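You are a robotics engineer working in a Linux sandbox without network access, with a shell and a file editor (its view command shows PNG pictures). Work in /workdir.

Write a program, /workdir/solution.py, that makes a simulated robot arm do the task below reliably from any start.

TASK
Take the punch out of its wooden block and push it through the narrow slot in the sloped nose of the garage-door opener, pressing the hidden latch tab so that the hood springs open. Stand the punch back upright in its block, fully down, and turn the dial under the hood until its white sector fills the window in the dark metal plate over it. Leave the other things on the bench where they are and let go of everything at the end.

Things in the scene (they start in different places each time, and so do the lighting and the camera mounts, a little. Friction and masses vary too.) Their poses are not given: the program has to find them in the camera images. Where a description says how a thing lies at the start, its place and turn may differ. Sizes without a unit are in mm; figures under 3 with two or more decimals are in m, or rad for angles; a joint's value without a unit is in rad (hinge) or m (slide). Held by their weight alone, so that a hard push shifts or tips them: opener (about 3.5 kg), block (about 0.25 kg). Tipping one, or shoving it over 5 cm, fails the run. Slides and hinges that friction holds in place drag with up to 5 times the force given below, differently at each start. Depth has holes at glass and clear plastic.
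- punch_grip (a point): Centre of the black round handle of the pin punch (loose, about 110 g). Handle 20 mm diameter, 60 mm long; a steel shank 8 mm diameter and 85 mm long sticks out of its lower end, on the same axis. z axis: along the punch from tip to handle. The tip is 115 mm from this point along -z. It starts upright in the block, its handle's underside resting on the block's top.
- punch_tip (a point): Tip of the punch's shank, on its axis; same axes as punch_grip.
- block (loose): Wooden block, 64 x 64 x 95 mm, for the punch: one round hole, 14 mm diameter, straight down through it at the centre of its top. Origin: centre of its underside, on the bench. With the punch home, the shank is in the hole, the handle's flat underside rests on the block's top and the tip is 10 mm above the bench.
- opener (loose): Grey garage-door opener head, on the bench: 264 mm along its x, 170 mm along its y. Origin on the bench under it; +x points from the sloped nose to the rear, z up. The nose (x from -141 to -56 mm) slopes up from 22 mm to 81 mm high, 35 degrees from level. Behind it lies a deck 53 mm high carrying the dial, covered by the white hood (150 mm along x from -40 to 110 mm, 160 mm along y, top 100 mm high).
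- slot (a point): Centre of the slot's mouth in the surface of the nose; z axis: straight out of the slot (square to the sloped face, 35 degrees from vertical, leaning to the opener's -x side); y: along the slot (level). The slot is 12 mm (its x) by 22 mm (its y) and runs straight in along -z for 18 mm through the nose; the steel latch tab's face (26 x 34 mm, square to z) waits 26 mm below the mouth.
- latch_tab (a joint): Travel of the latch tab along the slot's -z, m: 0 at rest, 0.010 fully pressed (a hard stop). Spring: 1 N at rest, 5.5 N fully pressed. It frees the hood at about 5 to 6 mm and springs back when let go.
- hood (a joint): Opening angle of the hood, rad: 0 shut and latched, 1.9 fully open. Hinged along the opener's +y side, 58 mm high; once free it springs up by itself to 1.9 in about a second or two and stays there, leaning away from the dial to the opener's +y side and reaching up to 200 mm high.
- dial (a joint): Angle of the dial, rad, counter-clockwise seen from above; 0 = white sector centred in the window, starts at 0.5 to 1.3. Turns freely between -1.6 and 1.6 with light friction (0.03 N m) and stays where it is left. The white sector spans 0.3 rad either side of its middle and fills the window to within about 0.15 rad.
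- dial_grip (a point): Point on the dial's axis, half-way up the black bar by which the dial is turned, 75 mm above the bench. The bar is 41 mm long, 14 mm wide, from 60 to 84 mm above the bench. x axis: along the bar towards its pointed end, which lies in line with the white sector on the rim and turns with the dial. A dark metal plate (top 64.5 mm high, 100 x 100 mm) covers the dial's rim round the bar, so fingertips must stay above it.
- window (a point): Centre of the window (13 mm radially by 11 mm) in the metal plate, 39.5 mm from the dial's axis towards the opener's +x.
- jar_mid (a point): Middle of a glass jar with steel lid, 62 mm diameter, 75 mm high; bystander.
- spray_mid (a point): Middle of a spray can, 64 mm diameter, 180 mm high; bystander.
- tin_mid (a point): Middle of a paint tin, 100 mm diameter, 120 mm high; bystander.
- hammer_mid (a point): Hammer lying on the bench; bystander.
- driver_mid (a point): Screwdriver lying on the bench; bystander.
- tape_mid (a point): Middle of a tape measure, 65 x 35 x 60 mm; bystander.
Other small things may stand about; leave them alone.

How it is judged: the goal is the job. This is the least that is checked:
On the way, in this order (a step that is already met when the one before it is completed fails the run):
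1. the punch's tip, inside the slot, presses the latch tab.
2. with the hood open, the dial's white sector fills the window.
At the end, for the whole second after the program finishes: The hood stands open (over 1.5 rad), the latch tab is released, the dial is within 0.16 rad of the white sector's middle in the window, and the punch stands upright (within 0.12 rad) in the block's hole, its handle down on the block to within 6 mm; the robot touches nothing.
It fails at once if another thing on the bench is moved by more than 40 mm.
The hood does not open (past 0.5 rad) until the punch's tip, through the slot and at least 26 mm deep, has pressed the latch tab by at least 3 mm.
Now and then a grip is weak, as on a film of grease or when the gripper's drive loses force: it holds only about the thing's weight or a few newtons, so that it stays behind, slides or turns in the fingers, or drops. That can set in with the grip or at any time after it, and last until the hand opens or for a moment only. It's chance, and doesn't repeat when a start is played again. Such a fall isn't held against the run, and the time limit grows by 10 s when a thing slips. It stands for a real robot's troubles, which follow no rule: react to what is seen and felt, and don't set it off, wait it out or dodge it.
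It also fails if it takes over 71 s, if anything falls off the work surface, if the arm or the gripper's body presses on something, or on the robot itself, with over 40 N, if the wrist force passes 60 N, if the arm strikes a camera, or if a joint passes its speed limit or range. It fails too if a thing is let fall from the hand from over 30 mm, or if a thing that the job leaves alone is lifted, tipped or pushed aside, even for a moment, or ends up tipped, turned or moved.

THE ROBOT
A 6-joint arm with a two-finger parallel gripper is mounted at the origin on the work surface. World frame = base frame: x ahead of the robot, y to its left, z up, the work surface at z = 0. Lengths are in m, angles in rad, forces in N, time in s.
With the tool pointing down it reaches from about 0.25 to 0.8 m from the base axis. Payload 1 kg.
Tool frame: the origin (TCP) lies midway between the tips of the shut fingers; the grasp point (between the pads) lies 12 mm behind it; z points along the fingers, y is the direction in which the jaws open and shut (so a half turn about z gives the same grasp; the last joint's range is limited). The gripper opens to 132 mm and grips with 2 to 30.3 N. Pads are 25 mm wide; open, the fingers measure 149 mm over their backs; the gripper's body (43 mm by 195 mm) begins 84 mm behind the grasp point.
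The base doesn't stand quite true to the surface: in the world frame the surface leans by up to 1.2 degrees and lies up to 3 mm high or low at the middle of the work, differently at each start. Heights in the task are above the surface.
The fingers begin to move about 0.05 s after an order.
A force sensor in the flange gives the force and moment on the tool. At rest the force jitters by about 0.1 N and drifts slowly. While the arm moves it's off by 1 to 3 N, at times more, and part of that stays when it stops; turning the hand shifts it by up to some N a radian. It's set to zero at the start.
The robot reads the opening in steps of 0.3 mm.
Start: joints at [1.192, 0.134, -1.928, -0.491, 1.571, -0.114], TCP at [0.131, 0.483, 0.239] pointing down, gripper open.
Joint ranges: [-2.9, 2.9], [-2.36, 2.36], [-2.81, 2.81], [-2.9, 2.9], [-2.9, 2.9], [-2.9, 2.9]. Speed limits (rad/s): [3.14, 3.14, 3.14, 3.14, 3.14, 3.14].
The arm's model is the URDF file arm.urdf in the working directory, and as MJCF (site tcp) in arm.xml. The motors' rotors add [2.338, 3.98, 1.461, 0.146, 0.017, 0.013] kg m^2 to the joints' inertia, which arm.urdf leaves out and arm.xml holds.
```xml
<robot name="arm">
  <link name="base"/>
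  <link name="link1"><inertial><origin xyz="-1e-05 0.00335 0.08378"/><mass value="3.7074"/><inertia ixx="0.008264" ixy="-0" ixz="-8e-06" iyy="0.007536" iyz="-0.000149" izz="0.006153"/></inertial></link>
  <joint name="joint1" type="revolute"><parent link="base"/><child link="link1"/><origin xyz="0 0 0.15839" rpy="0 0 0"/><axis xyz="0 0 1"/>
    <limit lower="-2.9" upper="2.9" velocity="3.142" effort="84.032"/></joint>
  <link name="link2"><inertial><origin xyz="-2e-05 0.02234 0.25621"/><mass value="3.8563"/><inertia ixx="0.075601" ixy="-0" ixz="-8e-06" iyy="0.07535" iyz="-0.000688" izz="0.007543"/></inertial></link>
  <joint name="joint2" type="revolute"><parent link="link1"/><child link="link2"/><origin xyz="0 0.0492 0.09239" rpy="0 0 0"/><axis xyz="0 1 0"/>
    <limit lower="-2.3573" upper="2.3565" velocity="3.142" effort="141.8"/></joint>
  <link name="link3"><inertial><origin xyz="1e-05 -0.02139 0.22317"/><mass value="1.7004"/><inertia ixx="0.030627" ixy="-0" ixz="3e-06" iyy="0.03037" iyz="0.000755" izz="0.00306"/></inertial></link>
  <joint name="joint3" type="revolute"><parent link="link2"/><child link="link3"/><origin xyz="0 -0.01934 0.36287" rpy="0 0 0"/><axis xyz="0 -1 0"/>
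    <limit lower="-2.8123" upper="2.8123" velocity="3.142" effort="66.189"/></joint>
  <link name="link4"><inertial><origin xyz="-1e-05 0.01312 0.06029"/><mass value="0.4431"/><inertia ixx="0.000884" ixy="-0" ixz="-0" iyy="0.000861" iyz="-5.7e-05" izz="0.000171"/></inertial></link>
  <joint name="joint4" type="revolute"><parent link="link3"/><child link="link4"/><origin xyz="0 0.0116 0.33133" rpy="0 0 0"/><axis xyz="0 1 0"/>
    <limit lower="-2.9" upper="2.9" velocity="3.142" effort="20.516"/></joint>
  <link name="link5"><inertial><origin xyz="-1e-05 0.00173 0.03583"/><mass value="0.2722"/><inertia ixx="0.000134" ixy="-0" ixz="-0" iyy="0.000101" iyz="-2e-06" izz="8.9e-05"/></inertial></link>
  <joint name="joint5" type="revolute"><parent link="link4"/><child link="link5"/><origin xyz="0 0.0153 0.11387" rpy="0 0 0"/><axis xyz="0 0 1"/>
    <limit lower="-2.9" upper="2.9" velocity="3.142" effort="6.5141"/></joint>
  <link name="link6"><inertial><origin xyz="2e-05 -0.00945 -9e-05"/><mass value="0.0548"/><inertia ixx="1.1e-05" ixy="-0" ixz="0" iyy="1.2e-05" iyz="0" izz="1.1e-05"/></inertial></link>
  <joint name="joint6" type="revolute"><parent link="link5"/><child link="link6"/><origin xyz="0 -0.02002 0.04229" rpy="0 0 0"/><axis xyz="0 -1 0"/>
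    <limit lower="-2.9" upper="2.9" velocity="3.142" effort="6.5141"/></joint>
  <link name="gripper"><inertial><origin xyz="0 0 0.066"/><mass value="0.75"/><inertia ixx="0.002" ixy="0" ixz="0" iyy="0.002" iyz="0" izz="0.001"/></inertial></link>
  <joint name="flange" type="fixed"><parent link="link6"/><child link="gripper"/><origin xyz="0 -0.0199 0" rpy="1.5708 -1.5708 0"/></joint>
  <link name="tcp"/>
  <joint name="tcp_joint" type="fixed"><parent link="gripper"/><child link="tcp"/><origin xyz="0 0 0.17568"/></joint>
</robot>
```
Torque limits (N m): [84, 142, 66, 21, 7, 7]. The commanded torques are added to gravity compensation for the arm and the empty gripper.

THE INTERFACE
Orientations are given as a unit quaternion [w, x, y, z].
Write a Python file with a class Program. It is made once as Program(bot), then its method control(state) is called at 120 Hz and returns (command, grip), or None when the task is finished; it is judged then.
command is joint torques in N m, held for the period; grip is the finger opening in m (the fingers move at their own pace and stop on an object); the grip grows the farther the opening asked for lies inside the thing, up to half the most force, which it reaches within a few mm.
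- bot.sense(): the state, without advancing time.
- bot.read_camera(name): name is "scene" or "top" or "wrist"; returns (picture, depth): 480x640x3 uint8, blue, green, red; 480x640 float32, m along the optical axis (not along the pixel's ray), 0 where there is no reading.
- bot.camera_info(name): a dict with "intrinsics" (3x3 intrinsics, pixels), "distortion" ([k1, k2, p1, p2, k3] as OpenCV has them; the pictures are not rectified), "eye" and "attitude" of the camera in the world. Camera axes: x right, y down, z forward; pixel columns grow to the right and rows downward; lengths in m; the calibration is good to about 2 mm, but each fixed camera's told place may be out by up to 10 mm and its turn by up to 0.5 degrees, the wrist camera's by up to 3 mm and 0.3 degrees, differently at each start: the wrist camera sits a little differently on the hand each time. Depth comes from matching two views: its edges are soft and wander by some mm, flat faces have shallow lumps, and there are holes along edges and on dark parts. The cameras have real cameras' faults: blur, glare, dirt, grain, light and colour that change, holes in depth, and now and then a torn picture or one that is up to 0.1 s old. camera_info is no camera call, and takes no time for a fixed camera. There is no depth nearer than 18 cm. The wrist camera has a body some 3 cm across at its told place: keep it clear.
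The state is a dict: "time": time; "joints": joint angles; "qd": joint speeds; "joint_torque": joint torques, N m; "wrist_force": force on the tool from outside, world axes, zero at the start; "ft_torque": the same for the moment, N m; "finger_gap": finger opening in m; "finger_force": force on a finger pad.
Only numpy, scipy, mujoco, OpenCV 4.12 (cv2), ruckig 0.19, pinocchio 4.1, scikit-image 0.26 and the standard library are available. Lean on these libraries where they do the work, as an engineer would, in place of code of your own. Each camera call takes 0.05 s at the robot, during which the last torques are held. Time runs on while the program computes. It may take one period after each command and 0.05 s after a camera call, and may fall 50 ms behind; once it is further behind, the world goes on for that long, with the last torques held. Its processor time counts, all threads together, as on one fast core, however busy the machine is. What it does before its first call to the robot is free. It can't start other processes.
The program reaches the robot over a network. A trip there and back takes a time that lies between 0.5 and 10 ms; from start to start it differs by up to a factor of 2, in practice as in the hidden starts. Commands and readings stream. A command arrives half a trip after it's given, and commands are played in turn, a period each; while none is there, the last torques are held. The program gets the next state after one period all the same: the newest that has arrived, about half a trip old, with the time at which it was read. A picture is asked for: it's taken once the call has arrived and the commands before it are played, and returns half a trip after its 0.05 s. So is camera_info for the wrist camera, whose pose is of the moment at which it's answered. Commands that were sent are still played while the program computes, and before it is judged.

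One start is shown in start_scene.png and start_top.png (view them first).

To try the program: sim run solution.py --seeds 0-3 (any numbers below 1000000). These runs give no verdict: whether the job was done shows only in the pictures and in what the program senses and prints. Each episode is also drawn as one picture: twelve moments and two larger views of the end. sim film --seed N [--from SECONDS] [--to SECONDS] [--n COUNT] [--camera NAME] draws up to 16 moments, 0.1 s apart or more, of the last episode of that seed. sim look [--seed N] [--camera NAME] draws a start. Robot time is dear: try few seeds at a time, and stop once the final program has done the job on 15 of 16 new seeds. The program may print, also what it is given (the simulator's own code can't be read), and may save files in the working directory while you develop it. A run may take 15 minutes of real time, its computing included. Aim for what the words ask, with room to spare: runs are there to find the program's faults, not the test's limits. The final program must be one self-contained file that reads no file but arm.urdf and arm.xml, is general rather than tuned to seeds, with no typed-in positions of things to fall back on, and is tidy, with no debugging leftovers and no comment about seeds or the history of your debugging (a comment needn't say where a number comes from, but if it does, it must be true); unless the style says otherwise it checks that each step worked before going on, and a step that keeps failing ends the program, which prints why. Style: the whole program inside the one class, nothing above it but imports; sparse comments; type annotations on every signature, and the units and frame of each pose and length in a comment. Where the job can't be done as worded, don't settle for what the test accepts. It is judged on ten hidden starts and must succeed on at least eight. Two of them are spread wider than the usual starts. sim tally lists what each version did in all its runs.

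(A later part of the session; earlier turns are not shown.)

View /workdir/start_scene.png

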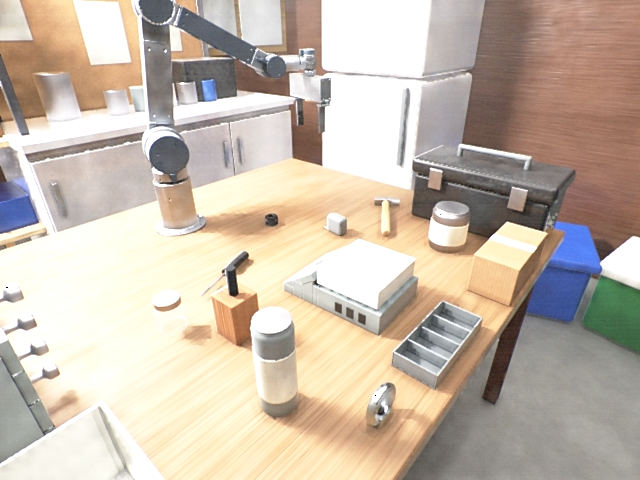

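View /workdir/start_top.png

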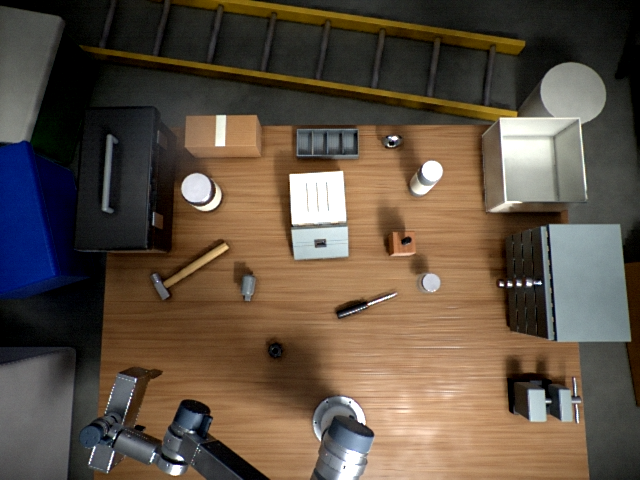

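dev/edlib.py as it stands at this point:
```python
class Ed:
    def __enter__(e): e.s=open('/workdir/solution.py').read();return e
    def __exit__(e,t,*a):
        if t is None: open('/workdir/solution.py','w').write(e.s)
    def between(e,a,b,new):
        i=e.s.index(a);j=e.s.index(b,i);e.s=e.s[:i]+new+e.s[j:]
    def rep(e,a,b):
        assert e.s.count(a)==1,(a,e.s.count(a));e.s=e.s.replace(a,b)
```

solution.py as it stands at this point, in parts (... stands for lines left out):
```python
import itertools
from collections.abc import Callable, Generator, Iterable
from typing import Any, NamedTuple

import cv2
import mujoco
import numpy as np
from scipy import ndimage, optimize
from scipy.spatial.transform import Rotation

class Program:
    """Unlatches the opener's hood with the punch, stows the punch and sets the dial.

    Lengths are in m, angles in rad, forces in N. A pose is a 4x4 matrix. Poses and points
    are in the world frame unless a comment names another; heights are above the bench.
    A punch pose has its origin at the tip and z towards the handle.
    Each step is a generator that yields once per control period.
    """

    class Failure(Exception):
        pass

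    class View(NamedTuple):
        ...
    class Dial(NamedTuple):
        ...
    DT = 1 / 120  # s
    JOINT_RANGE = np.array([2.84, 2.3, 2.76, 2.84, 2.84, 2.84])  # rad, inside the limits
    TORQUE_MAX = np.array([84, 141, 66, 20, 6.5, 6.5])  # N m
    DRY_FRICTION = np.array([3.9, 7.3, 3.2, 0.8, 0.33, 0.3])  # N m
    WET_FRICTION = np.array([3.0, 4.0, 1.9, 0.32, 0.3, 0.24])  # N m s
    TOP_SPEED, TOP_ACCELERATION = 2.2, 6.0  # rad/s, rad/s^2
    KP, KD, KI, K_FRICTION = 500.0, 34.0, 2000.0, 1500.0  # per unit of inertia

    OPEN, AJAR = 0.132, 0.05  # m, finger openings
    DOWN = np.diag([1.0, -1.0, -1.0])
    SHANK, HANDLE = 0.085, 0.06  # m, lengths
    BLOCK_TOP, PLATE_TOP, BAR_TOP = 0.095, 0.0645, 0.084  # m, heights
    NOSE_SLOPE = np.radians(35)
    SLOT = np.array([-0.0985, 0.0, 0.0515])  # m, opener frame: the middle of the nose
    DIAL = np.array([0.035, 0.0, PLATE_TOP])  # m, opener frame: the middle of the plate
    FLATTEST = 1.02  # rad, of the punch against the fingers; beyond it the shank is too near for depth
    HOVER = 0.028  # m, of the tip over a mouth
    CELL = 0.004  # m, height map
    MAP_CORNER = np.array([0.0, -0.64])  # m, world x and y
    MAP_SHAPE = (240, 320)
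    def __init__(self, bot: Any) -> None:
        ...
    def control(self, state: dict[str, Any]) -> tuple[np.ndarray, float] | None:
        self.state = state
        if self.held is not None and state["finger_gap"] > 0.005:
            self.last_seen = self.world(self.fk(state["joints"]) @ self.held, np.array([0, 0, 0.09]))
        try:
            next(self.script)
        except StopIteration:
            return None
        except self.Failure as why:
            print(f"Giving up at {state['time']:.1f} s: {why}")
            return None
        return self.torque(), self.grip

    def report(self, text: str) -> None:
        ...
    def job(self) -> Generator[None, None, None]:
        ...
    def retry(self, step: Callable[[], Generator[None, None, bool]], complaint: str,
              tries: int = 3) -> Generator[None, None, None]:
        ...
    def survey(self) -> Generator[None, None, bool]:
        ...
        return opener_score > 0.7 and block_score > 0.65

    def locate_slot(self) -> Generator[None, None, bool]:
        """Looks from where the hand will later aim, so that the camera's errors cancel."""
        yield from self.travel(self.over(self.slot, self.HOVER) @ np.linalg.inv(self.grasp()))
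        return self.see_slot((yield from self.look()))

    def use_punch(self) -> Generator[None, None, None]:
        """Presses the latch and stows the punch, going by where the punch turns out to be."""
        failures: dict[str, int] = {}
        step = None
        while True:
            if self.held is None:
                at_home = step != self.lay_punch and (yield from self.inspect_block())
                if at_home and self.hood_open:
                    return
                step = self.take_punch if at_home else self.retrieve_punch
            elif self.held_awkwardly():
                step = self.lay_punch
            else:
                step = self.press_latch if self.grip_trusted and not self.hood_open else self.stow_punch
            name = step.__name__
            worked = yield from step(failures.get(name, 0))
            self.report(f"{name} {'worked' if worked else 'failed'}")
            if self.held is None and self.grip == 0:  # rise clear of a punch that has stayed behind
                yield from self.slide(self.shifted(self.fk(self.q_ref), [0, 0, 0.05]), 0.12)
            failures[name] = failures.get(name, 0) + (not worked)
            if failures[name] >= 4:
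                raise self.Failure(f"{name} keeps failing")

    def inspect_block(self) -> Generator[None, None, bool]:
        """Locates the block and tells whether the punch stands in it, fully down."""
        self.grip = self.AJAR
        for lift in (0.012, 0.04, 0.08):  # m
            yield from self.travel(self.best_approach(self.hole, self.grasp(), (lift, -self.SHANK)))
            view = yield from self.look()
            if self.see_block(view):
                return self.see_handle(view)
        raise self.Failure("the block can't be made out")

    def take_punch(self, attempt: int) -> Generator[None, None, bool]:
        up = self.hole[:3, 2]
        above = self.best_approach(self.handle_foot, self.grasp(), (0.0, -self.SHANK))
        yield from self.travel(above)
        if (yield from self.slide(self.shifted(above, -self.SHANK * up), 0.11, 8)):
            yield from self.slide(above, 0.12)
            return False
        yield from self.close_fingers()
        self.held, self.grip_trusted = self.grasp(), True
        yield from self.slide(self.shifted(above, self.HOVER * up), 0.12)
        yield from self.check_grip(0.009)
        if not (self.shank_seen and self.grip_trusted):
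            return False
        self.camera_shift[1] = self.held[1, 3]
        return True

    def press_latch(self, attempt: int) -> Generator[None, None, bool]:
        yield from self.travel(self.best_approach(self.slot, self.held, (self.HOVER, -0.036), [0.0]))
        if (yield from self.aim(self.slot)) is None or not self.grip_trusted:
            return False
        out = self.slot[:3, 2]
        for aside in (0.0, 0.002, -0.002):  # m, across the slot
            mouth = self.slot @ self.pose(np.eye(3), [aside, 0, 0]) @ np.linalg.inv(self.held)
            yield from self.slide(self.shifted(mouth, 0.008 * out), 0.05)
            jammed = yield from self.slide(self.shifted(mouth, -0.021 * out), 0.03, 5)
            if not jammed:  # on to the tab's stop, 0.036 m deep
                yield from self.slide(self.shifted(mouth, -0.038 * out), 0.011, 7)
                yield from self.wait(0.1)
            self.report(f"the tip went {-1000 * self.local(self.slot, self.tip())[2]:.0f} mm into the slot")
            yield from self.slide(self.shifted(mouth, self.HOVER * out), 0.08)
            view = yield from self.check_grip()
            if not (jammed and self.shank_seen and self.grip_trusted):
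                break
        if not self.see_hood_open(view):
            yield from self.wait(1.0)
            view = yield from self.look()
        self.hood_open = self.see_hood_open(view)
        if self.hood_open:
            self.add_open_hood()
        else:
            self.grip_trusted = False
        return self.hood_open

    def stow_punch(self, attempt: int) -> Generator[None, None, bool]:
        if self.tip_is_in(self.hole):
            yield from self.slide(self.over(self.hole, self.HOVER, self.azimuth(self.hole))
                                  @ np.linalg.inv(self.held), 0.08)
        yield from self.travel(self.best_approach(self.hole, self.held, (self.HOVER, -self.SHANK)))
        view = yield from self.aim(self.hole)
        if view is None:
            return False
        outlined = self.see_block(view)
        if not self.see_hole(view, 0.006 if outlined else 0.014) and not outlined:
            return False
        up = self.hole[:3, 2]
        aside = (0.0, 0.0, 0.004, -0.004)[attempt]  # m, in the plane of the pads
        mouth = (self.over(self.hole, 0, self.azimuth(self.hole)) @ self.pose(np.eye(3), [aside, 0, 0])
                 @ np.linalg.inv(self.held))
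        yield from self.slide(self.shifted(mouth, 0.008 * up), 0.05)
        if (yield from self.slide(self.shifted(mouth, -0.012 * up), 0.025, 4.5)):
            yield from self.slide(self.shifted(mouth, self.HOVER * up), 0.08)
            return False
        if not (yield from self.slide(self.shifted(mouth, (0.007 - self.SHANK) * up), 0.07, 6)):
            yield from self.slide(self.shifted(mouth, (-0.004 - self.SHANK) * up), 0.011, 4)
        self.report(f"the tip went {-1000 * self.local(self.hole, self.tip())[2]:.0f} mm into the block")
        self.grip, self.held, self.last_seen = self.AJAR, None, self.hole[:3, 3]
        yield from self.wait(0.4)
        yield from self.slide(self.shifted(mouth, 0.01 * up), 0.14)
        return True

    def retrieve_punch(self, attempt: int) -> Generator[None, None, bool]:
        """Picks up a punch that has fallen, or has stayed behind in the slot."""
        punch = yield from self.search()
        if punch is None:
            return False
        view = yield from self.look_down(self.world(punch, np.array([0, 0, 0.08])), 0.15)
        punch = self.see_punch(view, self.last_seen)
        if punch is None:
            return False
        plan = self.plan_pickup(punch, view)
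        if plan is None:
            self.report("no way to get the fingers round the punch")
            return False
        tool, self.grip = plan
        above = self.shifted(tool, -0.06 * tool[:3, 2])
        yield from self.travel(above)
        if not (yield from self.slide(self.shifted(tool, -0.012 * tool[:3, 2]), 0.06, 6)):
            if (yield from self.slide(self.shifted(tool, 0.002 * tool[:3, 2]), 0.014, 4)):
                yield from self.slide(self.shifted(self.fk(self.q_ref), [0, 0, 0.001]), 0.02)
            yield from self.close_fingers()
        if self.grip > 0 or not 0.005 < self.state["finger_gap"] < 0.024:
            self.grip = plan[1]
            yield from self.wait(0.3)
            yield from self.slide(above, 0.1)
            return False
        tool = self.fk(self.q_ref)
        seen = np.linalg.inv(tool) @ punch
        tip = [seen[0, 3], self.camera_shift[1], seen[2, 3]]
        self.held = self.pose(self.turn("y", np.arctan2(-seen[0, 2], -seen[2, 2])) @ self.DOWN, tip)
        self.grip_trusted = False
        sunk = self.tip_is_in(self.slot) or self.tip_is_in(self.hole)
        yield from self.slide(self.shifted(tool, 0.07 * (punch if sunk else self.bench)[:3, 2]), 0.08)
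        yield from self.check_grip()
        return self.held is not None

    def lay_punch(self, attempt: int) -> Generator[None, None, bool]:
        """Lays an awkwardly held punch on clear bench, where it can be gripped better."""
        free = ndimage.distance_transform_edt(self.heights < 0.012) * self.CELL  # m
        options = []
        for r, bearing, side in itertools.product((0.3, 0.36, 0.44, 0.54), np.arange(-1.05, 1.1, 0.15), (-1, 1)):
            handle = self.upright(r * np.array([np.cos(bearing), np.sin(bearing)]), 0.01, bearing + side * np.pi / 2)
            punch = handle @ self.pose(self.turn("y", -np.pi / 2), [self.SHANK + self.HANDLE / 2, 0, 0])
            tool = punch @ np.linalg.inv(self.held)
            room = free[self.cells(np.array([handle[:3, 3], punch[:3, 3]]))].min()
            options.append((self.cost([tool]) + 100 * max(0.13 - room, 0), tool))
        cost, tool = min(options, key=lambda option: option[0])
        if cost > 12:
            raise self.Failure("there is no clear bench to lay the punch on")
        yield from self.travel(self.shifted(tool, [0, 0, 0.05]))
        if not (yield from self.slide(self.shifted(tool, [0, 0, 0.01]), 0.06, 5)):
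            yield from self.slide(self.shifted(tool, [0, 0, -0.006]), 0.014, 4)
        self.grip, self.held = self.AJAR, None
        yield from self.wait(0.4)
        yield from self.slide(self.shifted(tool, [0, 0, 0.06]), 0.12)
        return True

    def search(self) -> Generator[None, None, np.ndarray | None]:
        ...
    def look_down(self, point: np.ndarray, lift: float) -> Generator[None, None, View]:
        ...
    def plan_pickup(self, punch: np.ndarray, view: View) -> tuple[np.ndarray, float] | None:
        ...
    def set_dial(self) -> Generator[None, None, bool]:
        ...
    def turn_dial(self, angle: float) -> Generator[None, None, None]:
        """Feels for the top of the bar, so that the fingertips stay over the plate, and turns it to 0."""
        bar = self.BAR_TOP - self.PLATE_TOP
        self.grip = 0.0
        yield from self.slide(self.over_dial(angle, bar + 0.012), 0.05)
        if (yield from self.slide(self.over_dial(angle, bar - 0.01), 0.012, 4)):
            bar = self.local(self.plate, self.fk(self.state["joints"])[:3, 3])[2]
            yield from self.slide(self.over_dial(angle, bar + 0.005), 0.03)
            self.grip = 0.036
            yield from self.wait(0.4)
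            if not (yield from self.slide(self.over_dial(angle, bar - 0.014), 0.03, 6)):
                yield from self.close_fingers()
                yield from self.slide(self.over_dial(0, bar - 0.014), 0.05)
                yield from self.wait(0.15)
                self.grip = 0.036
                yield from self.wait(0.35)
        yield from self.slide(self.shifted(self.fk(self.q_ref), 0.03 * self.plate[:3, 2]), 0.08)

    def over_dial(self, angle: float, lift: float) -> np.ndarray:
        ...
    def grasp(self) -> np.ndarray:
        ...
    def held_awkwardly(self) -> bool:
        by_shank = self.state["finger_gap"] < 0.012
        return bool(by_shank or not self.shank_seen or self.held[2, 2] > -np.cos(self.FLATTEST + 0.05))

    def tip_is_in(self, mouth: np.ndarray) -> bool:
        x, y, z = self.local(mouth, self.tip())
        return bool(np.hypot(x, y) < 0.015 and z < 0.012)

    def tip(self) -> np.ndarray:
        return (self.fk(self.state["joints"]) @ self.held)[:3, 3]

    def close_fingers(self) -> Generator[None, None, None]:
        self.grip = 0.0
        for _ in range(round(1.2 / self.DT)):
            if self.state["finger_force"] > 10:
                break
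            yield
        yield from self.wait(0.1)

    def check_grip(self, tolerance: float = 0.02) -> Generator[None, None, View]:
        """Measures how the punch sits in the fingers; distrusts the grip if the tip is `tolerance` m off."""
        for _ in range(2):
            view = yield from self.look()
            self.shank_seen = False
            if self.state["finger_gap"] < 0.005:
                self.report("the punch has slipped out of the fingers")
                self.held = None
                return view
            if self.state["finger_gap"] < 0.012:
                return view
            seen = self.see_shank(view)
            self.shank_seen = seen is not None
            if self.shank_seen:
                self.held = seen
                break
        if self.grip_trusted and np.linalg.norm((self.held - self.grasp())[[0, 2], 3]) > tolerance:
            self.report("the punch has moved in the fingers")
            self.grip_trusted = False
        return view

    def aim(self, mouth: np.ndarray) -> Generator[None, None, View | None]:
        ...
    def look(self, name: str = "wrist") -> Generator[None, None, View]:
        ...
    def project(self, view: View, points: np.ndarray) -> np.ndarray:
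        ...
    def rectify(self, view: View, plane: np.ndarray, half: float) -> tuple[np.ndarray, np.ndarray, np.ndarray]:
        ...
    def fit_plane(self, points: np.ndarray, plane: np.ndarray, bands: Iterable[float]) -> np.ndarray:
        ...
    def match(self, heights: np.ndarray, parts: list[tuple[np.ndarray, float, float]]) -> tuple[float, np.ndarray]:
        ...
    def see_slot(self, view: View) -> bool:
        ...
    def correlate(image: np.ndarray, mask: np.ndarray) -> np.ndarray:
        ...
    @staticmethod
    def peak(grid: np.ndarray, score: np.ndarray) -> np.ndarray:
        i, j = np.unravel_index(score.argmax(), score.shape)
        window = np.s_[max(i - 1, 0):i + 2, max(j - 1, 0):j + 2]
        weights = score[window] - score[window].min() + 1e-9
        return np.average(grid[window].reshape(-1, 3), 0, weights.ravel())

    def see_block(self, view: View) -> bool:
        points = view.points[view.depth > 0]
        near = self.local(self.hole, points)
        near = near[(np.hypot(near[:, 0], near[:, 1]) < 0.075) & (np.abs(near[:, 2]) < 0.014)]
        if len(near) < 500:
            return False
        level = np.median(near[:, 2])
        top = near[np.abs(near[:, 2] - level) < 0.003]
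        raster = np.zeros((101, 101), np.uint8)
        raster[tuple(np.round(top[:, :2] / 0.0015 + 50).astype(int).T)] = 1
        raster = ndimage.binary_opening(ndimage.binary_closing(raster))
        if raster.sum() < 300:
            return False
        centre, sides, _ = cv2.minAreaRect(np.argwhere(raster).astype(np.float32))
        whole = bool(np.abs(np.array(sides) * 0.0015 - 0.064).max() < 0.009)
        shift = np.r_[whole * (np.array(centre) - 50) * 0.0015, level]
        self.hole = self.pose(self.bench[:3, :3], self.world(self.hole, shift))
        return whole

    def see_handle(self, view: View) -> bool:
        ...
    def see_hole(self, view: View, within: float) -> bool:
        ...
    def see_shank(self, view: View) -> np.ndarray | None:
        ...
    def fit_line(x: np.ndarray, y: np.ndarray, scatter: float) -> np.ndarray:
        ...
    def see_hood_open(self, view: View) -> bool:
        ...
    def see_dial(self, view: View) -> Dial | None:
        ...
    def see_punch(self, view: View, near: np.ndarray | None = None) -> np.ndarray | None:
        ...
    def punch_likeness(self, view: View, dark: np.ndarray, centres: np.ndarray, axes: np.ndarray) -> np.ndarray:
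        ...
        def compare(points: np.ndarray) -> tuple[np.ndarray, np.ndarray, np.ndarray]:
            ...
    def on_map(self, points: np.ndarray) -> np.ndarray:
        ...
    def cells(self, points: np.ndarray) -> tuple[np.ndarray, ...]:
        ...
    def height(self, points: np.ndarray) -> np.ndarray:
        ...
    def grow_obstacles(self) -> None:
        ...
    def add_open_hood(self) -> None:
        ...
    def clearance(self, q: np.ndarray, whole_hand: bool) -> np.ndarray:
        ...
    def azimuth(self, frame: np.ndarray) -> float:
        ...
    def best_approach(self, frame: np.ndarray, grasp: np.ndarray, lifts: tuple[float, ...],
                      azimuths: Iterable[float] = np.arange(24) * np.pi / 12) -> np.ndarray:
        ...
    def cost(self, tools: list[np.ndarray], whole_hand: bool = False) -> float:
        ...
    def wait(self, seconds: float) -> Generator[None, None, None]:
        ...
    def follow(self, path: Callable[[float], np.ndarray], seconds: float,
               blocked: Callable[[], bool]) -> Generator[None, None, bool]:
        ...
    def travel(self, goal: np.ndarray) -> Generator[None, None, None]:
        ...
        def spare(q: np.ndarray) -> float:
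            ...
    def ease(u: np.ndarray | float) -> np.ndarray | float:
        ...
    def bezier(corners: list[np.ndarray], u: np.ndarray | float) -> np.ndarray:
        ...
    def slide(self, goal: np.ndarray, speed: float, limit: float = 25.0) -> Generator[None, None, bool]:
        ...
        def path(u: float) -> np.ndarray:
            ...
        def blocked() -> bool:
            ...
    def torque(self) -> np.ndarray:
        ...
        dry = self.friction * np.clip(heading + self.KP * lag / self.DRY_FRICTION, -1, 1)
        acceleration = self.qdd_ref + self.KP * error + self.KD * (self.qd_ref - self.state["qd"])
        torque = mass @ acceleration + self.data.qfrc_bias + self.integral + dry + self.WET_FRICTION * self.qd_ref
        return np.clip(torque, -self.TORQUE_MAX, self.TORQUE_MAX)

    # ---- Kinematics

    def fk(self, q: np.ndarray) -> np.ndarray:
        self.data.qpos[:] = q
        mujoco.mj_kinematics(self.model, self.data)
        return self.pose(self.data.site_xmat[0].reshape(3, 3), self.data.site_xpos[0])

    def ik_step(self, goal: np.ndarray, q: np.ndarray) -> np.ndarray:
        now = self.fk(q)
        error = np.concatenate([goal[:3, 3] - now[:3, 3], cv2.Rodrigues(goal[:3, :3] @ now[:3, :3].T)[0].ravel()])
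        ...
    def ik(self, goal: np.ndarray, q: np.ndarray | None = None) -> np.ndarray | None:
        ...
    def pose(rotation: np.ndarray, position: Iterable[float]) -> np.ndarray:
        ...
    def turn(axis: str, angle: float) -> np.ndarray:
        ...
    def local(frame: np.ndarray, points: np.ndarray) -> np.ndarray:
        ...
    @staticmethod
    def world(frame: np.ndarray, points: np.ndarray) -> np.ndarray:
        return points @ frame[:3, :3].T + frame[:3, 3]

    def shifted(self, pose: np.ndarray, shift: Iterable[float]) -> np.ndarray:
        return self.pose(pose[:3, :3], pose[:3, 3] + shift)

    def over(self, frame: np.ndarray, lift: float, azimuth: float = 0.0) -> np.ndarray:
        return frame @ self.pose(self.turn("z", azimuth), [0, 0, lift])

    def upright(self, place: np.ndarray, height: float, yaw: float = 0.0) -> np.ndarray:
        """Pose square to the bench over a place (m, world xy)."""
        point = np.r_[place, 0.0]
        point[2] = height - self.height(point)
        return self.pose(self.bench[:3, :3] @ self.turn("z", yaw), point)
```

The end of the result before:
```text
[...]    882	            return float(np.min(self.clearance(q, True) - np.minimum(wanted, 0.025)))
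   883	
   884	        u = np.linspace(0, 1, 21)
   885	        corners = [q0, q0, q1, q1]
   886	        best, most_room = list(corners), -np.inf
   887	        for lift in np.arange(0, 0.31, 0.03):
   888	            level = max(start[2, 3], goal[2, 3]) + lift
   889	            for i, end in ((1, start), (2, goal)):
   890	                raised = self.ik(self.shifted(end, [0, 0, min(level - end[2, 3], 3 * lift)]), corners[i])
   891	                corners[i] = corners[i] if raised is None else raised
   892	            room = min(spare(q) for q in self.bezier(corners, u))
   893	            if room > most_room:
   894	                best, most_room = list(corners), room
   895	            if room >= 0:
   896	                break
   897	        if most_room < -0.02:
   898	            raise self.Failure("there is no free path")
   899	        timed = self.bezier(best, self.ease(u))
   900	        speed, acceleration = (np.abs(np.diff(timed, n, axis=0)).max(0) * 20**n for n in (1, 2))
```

```bash
cd /workdir/dev; python - <<'E'
from edlib import *
with Ed() as e:
    e.s=e.s.replace("(self, attempt: int)","(self)")
    e.rep("        failures: dict[str, int] = {}\n","        tries: Counter[str] = Counter()\n")
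    e.rep("from collections.abc","from collections import Counter\nfrom collections.abc")
    e.between("            name = step.__name__","    def inspect_block",'''            name = step.__name__
            tries[name] += 1
            if tries[name] > 5:
                raise self.Failure(f"{name} has been tried 5 times and the job gets no further")
            worked = yield from step()
            self.report(f"{name} {'worked' if worked else 'failed'}")
            if self.held is None and self.grip == 0:  # rise clear of a punch that has stayed behind
                yield from self.slide(self.shifted(self.fk(self.q_ref), [0, 0, 0.05]), 0.12)

''')
    e.between("        yield from self.travel(self.over(self.slot, self.HOVER) @","    def use_punch",'''        aiming = self.over(self.slot, self.HOVER) @ np.linalg.inv(self.grasp())
        for aside in (0.0, 0.025):  # m, along the slot
            yield from self.travel(self.shifted(aiming, aside * self.slot[:3, 1]))
            if self.see_slot((yield from self.look())):
                return True
        return False

''')
    e.rep('''        if (yield from self.slide(self.shifted(above, -self.SHANK * up), 0.11, 8)):
            yield from self.slide(above, 0.12)
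            return False
        yield from self.close_fingers()
''','''        blocked = yield from self.slide(self.shifted(above, -self.SHANK * up), 0.11, 8)
        if blocked or not (yield from self.close_fingers()):
            yield from self.open_fingers(self.AJAR)
            yield from self.slide(above, 0.12)
            return False
''')
    e.between("        aside = (0.0, 0.0, 0.004, -0.004)","    def retrieve_punch",'''        for aside in (0.0, 0.004, -0.004):  # m, in the plane of the pads
            mouth = (self.over(self.hole, 0, self.azimuth(self.hole)) @ self.pose(np.eye(3), [aside, 0, 0])
                     @ np.linalg.inv(self.held))
            yield from self.slide(self.shifted(mouth, 0.008 * up), 0.05)
            for depth, speed, limit in ((0.012, 0.025, 4.5), (0.078, 0.07, 6), (0.089, 0.011, 4)):  # m, m/s, N
                if (yield from self.slide(self.shifted(mouth, -depth * up), speed, limit)):
                    break
            depth = -self.local(self.hole, self.tip())[2]
            self.report(f"the tip went {1000 * depth:.0f} mm into the block")
            if depth > 0.065:
                self.held = None
                yield from self.open_fingers(self.AJAR)
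                yield from self.slide(self.shifted(mouth, 0.01 * up), 0.14)
                return True
            yield from self.slide(self.shifted(mouth, self.HOVER * up), 0.08)
            yield from self.check_grip()
            if not self.shank_seen:
                break
        return False

''')
    e.between("        if not (yield from self.slide(self.shifted(tool, -0.012","        tool = self.fk(self.q_ref)\n        seen",'''        blocked = yield from self.slide(self.shifted(tool, -0.012 * tool[:3, 2]), 0.06, 6)
        if not blocked and (yield from self.slide(self.shifted(tool, 0.002 * tool[:3, 2]), 0.014, 4)):
            yield from self.slide(self.shifted(self.fk(self.q_ref), [0, 0, 0.001]), 0.02)  # off the bench
        if blocked or not (yield from self.close_fingers()):
            yield from self.open_fingers(opening)
            yield from self.slide(above, 0.1)
            return False
''')
    e.rep("        tool, self.grip = plan\n","        tool, opening = plan\n        self.grip = opening\n")
    e.rep("        self.grip, self.held = self.AJAR, None\n        yield from self.wait(0.4)\n","        self.held = None\n        yield from self.open_fingers(self.AJAR)\n")
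    e.between("            self.grip = 0.036\n            yield from self.wait(0.4)","        yield from self.slide(self.shifted(self.fk(self.q_ref), 0.03",'''            yield from self.open_fingers(0.036)
            blocked = yield from self.slide(self.over_dial(angle, bar - 0.014), 0.03, 6)
            if not blocked and (yield from self.close_fingers()):
                yield from self.slide(self.over_dial(0, bar - 0.014), 0.05)
                yield from self.wait(0.15)
            yield from self.open_fingers(0.036)
''')
    e.between("    def close_fingers","    def check_grip",'''    def close_fingers(self) -> Generator[None, None, bool]:
        """True if they close firmly on something as thick as the shank, the bar or the handle."""
        self.grip = 0.0
        for _ in range(round(1.0 / self.DT)):
            if self.state["finger_force"] > self.FIRM:
                break
            yield
        yield from self.wait(0.1)
        return bool(self.state["finger_force"] > self.FIRM and self.EMPTY < self.state["finger_gap"] < 0.024)

    def open_fingers(self, opening: float) -> Generator[None, None, None]:
        self.grip = opening
        yield from self.wait(0.4)

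''')
    e.rep('''    DOWN = np.diag''','''    EMPTY, BY_SHANK = 0.005, 0.012  # m, gaps under which the fingers hold nothing, or only the shank
    FIRM = 9.0  # N, on a pad
    DOWN = np.diag''')
    e.s=e.s.replace('"finger_gap"] < 0.005','"finger_gap"] < self.EMPTY').replace('"finger_gap"] > 0.005','"finger_gap"] > self.EMPTY').replace('"finger_gap"] < 0.012','"finger_gap"] < self.BY_SHANK')
    e.rep('''        if self.grip_trusted and np.linalg.norm((self.held - self.grasp())[[0, 2], 3]) > tolerance:
            self.report("the punch has moved in the fingers")
''','''        moved = np.linalg.norm((self.held - self.grasp())[[0, 2], 3]) > tolerance
        if self.grip_trusted and (moved or self.state["finger_force"] < self.FIRM):
            self.report("the punch has moved in the fingers" if moved else "the grip has gone weak")
''')
    e.rep("        for aside in (0.0, 0.002, -0.002):  # m, across the slot\n            mouth = self.slot @ self.pose(np.eye(3), [aside, 0, 0]) @ np.linalg.inv(self.held)\n","        for aside in (0.0, 0.002, -0.002):  # m, across the slot\n            mouth = self.slot @ self.pose(np.eye(3), [aside, 0, 0]) @ np.linalg.inv(self.held)  # tool pose\n")
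    e.rep("        tip = [seen[0, 3], self.camera_shift[1], seen[2, 3]]\n","        tip = [seen[0, 3], self.camera_shift[1], seen[2, 3]]  # m, tool frame; the jaws centre it\n")
    e.rep("Each step is a generator","Local points are in the frame passed to local(). Each step is a generator")
    e.rep("    Local points are in the frame passed to local(). Each step is a generator that yields once per control period.","    local(frame, points) gives points in that frame, and world(frame, points) takes them back.\n    Each step is a generator that yields once per control period.")
    e.rep("    DOWN = np.diag([1.0, -1.0, -1.0])","    DOWN = np.diag([1.0, -1.0, -1.0])  # rotation that turns z over")
    e.rep("        x, y, z = self.local(mouth, self.tip())\n","        x, y, z = self.local(mouth, self.tip())  # m, mouth frame\n")
    e.rep("""azimuth: float = 0.0) -> np.ndarray:
""","""azimuth: float = 0.0) -> np.ndarray:
        \"\"\"The frame moved `lift` m along its own z and turned `azimuth` rad about it.\"\"\"
""")
    e.rep("    def tip(self) -> np.ndarray:\n","    def tip(self) -> np.ndarray:\n        \"\"\"The held punch's tip (m, world).\"\"\"\n")
    e.rep("    def fk(self, q: np.ndarray) -> np.ndarray:\n","    def fk(self, q: np.ndarray) -> np.ndarray:\n        \"\"\"Tool pose (m, world).\"\"\"\n")
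    e.rep("    def see_block(self, view: View) -> bool:\n","    def see_block(self, view: View) -> bool:\n        \"\"\"Updates the pose of the block's top; True if its whole outline showed.\"\"\"\n")
    e.rep("        raster = np.zeros((101, 101), np.uint8)\n","        raster = np.zeros((101, 101), np.uint8)  # 0.0015 m a cell, block frame\n")
E
cd ..; awk 'length>120' solution.py; python -m pyflakes solution.py 2>/dev/null; md5sum solution.py; sim run solution.py --seeds 100-107 | sed 's/(forces smoothed.*limit)//' | tee dev/final1.txt
```

```text
242456b22f1e00ae295fdaeb80b01a16  solution.py
seed 100: ran (30.72 s, 0.42 s of it while the program computed)
  peaks : {'wrist_N': 11.38, 'joint_speed': 0.57}
  printed:
      6.7 s: take_punch worked
     11.8 s: the tip went 34 mm into the slot
     12.9 s: press_latch worked
     18.1 s: the tip went 83 mm into the block
     19.2 s: stow_punch worked
     29.4 s: done
seed 101: ran (32.43 s, 0.47 s of it while the program computed)
  peaks : {'wrist_N': 11.89, 'joint_speed': 0.62}
  printed:
      7.0 s: take_punch worked
     12.3 s: the tip went 34 mm into the slot
     13.4 s: press_latch worked
     18.8 s: the tip went 83 mm into the block
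     19.8 s: stow_punch worked
     31.1 s: done
seed 102: ran (31.49 s, 0.5 s of it while the program computed)
  peaks : {'wrist_N': 11.86, 'joint_speed': 0.61}
  printed:
      7.0 s: take_punch worked
     12.7 s: the tip went 38 mm into the slot
     13.9 s: press_latch worked
     19.4 s: the tip went 85 mm into the block
     20.5 s: stow_punch worked
     30.2 s: done
seed 103: ran (31.51 s, 0.47 s of it while the program computed)
  peaks : {'wrist_N': 17.56, 'joint_speed': 0.57}
  printed:
      6.8 s: take_punch worked
     12.0 s: the tip went 36 mm into the slot
     13.1 s: press_latch worked
     18.5 s: the tip went 88 mm into the block
     19.6 s: stow_punch worked
     30.2 s: done
seed 104: ran (31.26 s, 0.49 s of it while the program computed)
  peaks : {'wrist_N': 11.74, 'joint_speed': 0.57}
  printed:
      6.8 s: take_punch worked
     11.7 s: the tip went 35 mm into the slot
     12.8 s: press_latch worked
     17.9 s: the tip went 83 mm into the block
     19.0 s: stow_punch worked
     30.0 s: done
seed 105: ran (31.78 s, 0.47 s of it while the program computed)
  peaks : {'wrist_N': 11.9, 'joint_speed': 0.6}
  printed:
      7.0 s: take_punch worked
     12.2 s: the tip went 33 mm into the slot
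     13.3 s: press_latch worked
     18.7 s: the tip went 84 mm into the block
     19.8 s: stow_punch worked
     30.5 s: done
seed 106: ran (29.95 s, 0.47 s of it while the program computed)
  peaks : {'wrist_N': 11.41, 'joint_speed': 0.66}
  printed:
      7.0 s: take_punch worked
     11.8 s: the tip went 35 mm into the slot
     12.9 s: press_latch worked
     17.7 s: the tip went 82 mm into the block
     18.8 s: stow_punch worked
     28.6 s: done
seed 107: ran (30.87 s, 0.47 s of it while the program computed)
  peaks : {'wrist_N': 10.7, 'joint_speed': 0.62}
  printed:
      7.0 s: take_punch worked
     12.1 s: the tip went 35 mm into the slot
     13.2 s: press_latch worked
     18.4 s: the tip went 83 mm into the block
     19.5 s: stow_punch worked
     29.6 s: done
seed 100 drawn, picture: /workdir/pics/film_50_100.png
seed 101 drawn, picture: /workdir/pics/film_50_101.png
seed 102 drawn, picture: /workdir/pics/film_50_102.png
seed 103 drawn, picture: /workdir/pics/film_50_103.png
seed 104 drawn, picture: /workdir/pics/film_50_104.png
seed 105 drawn, picture: /workdir/pics/film_50_105.png
seed 106 drawn, picture: /workdir/pics/film_50_106.png
seed 107 drawn, picture: /workdir/pics/film_50_107.png
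8 run
```

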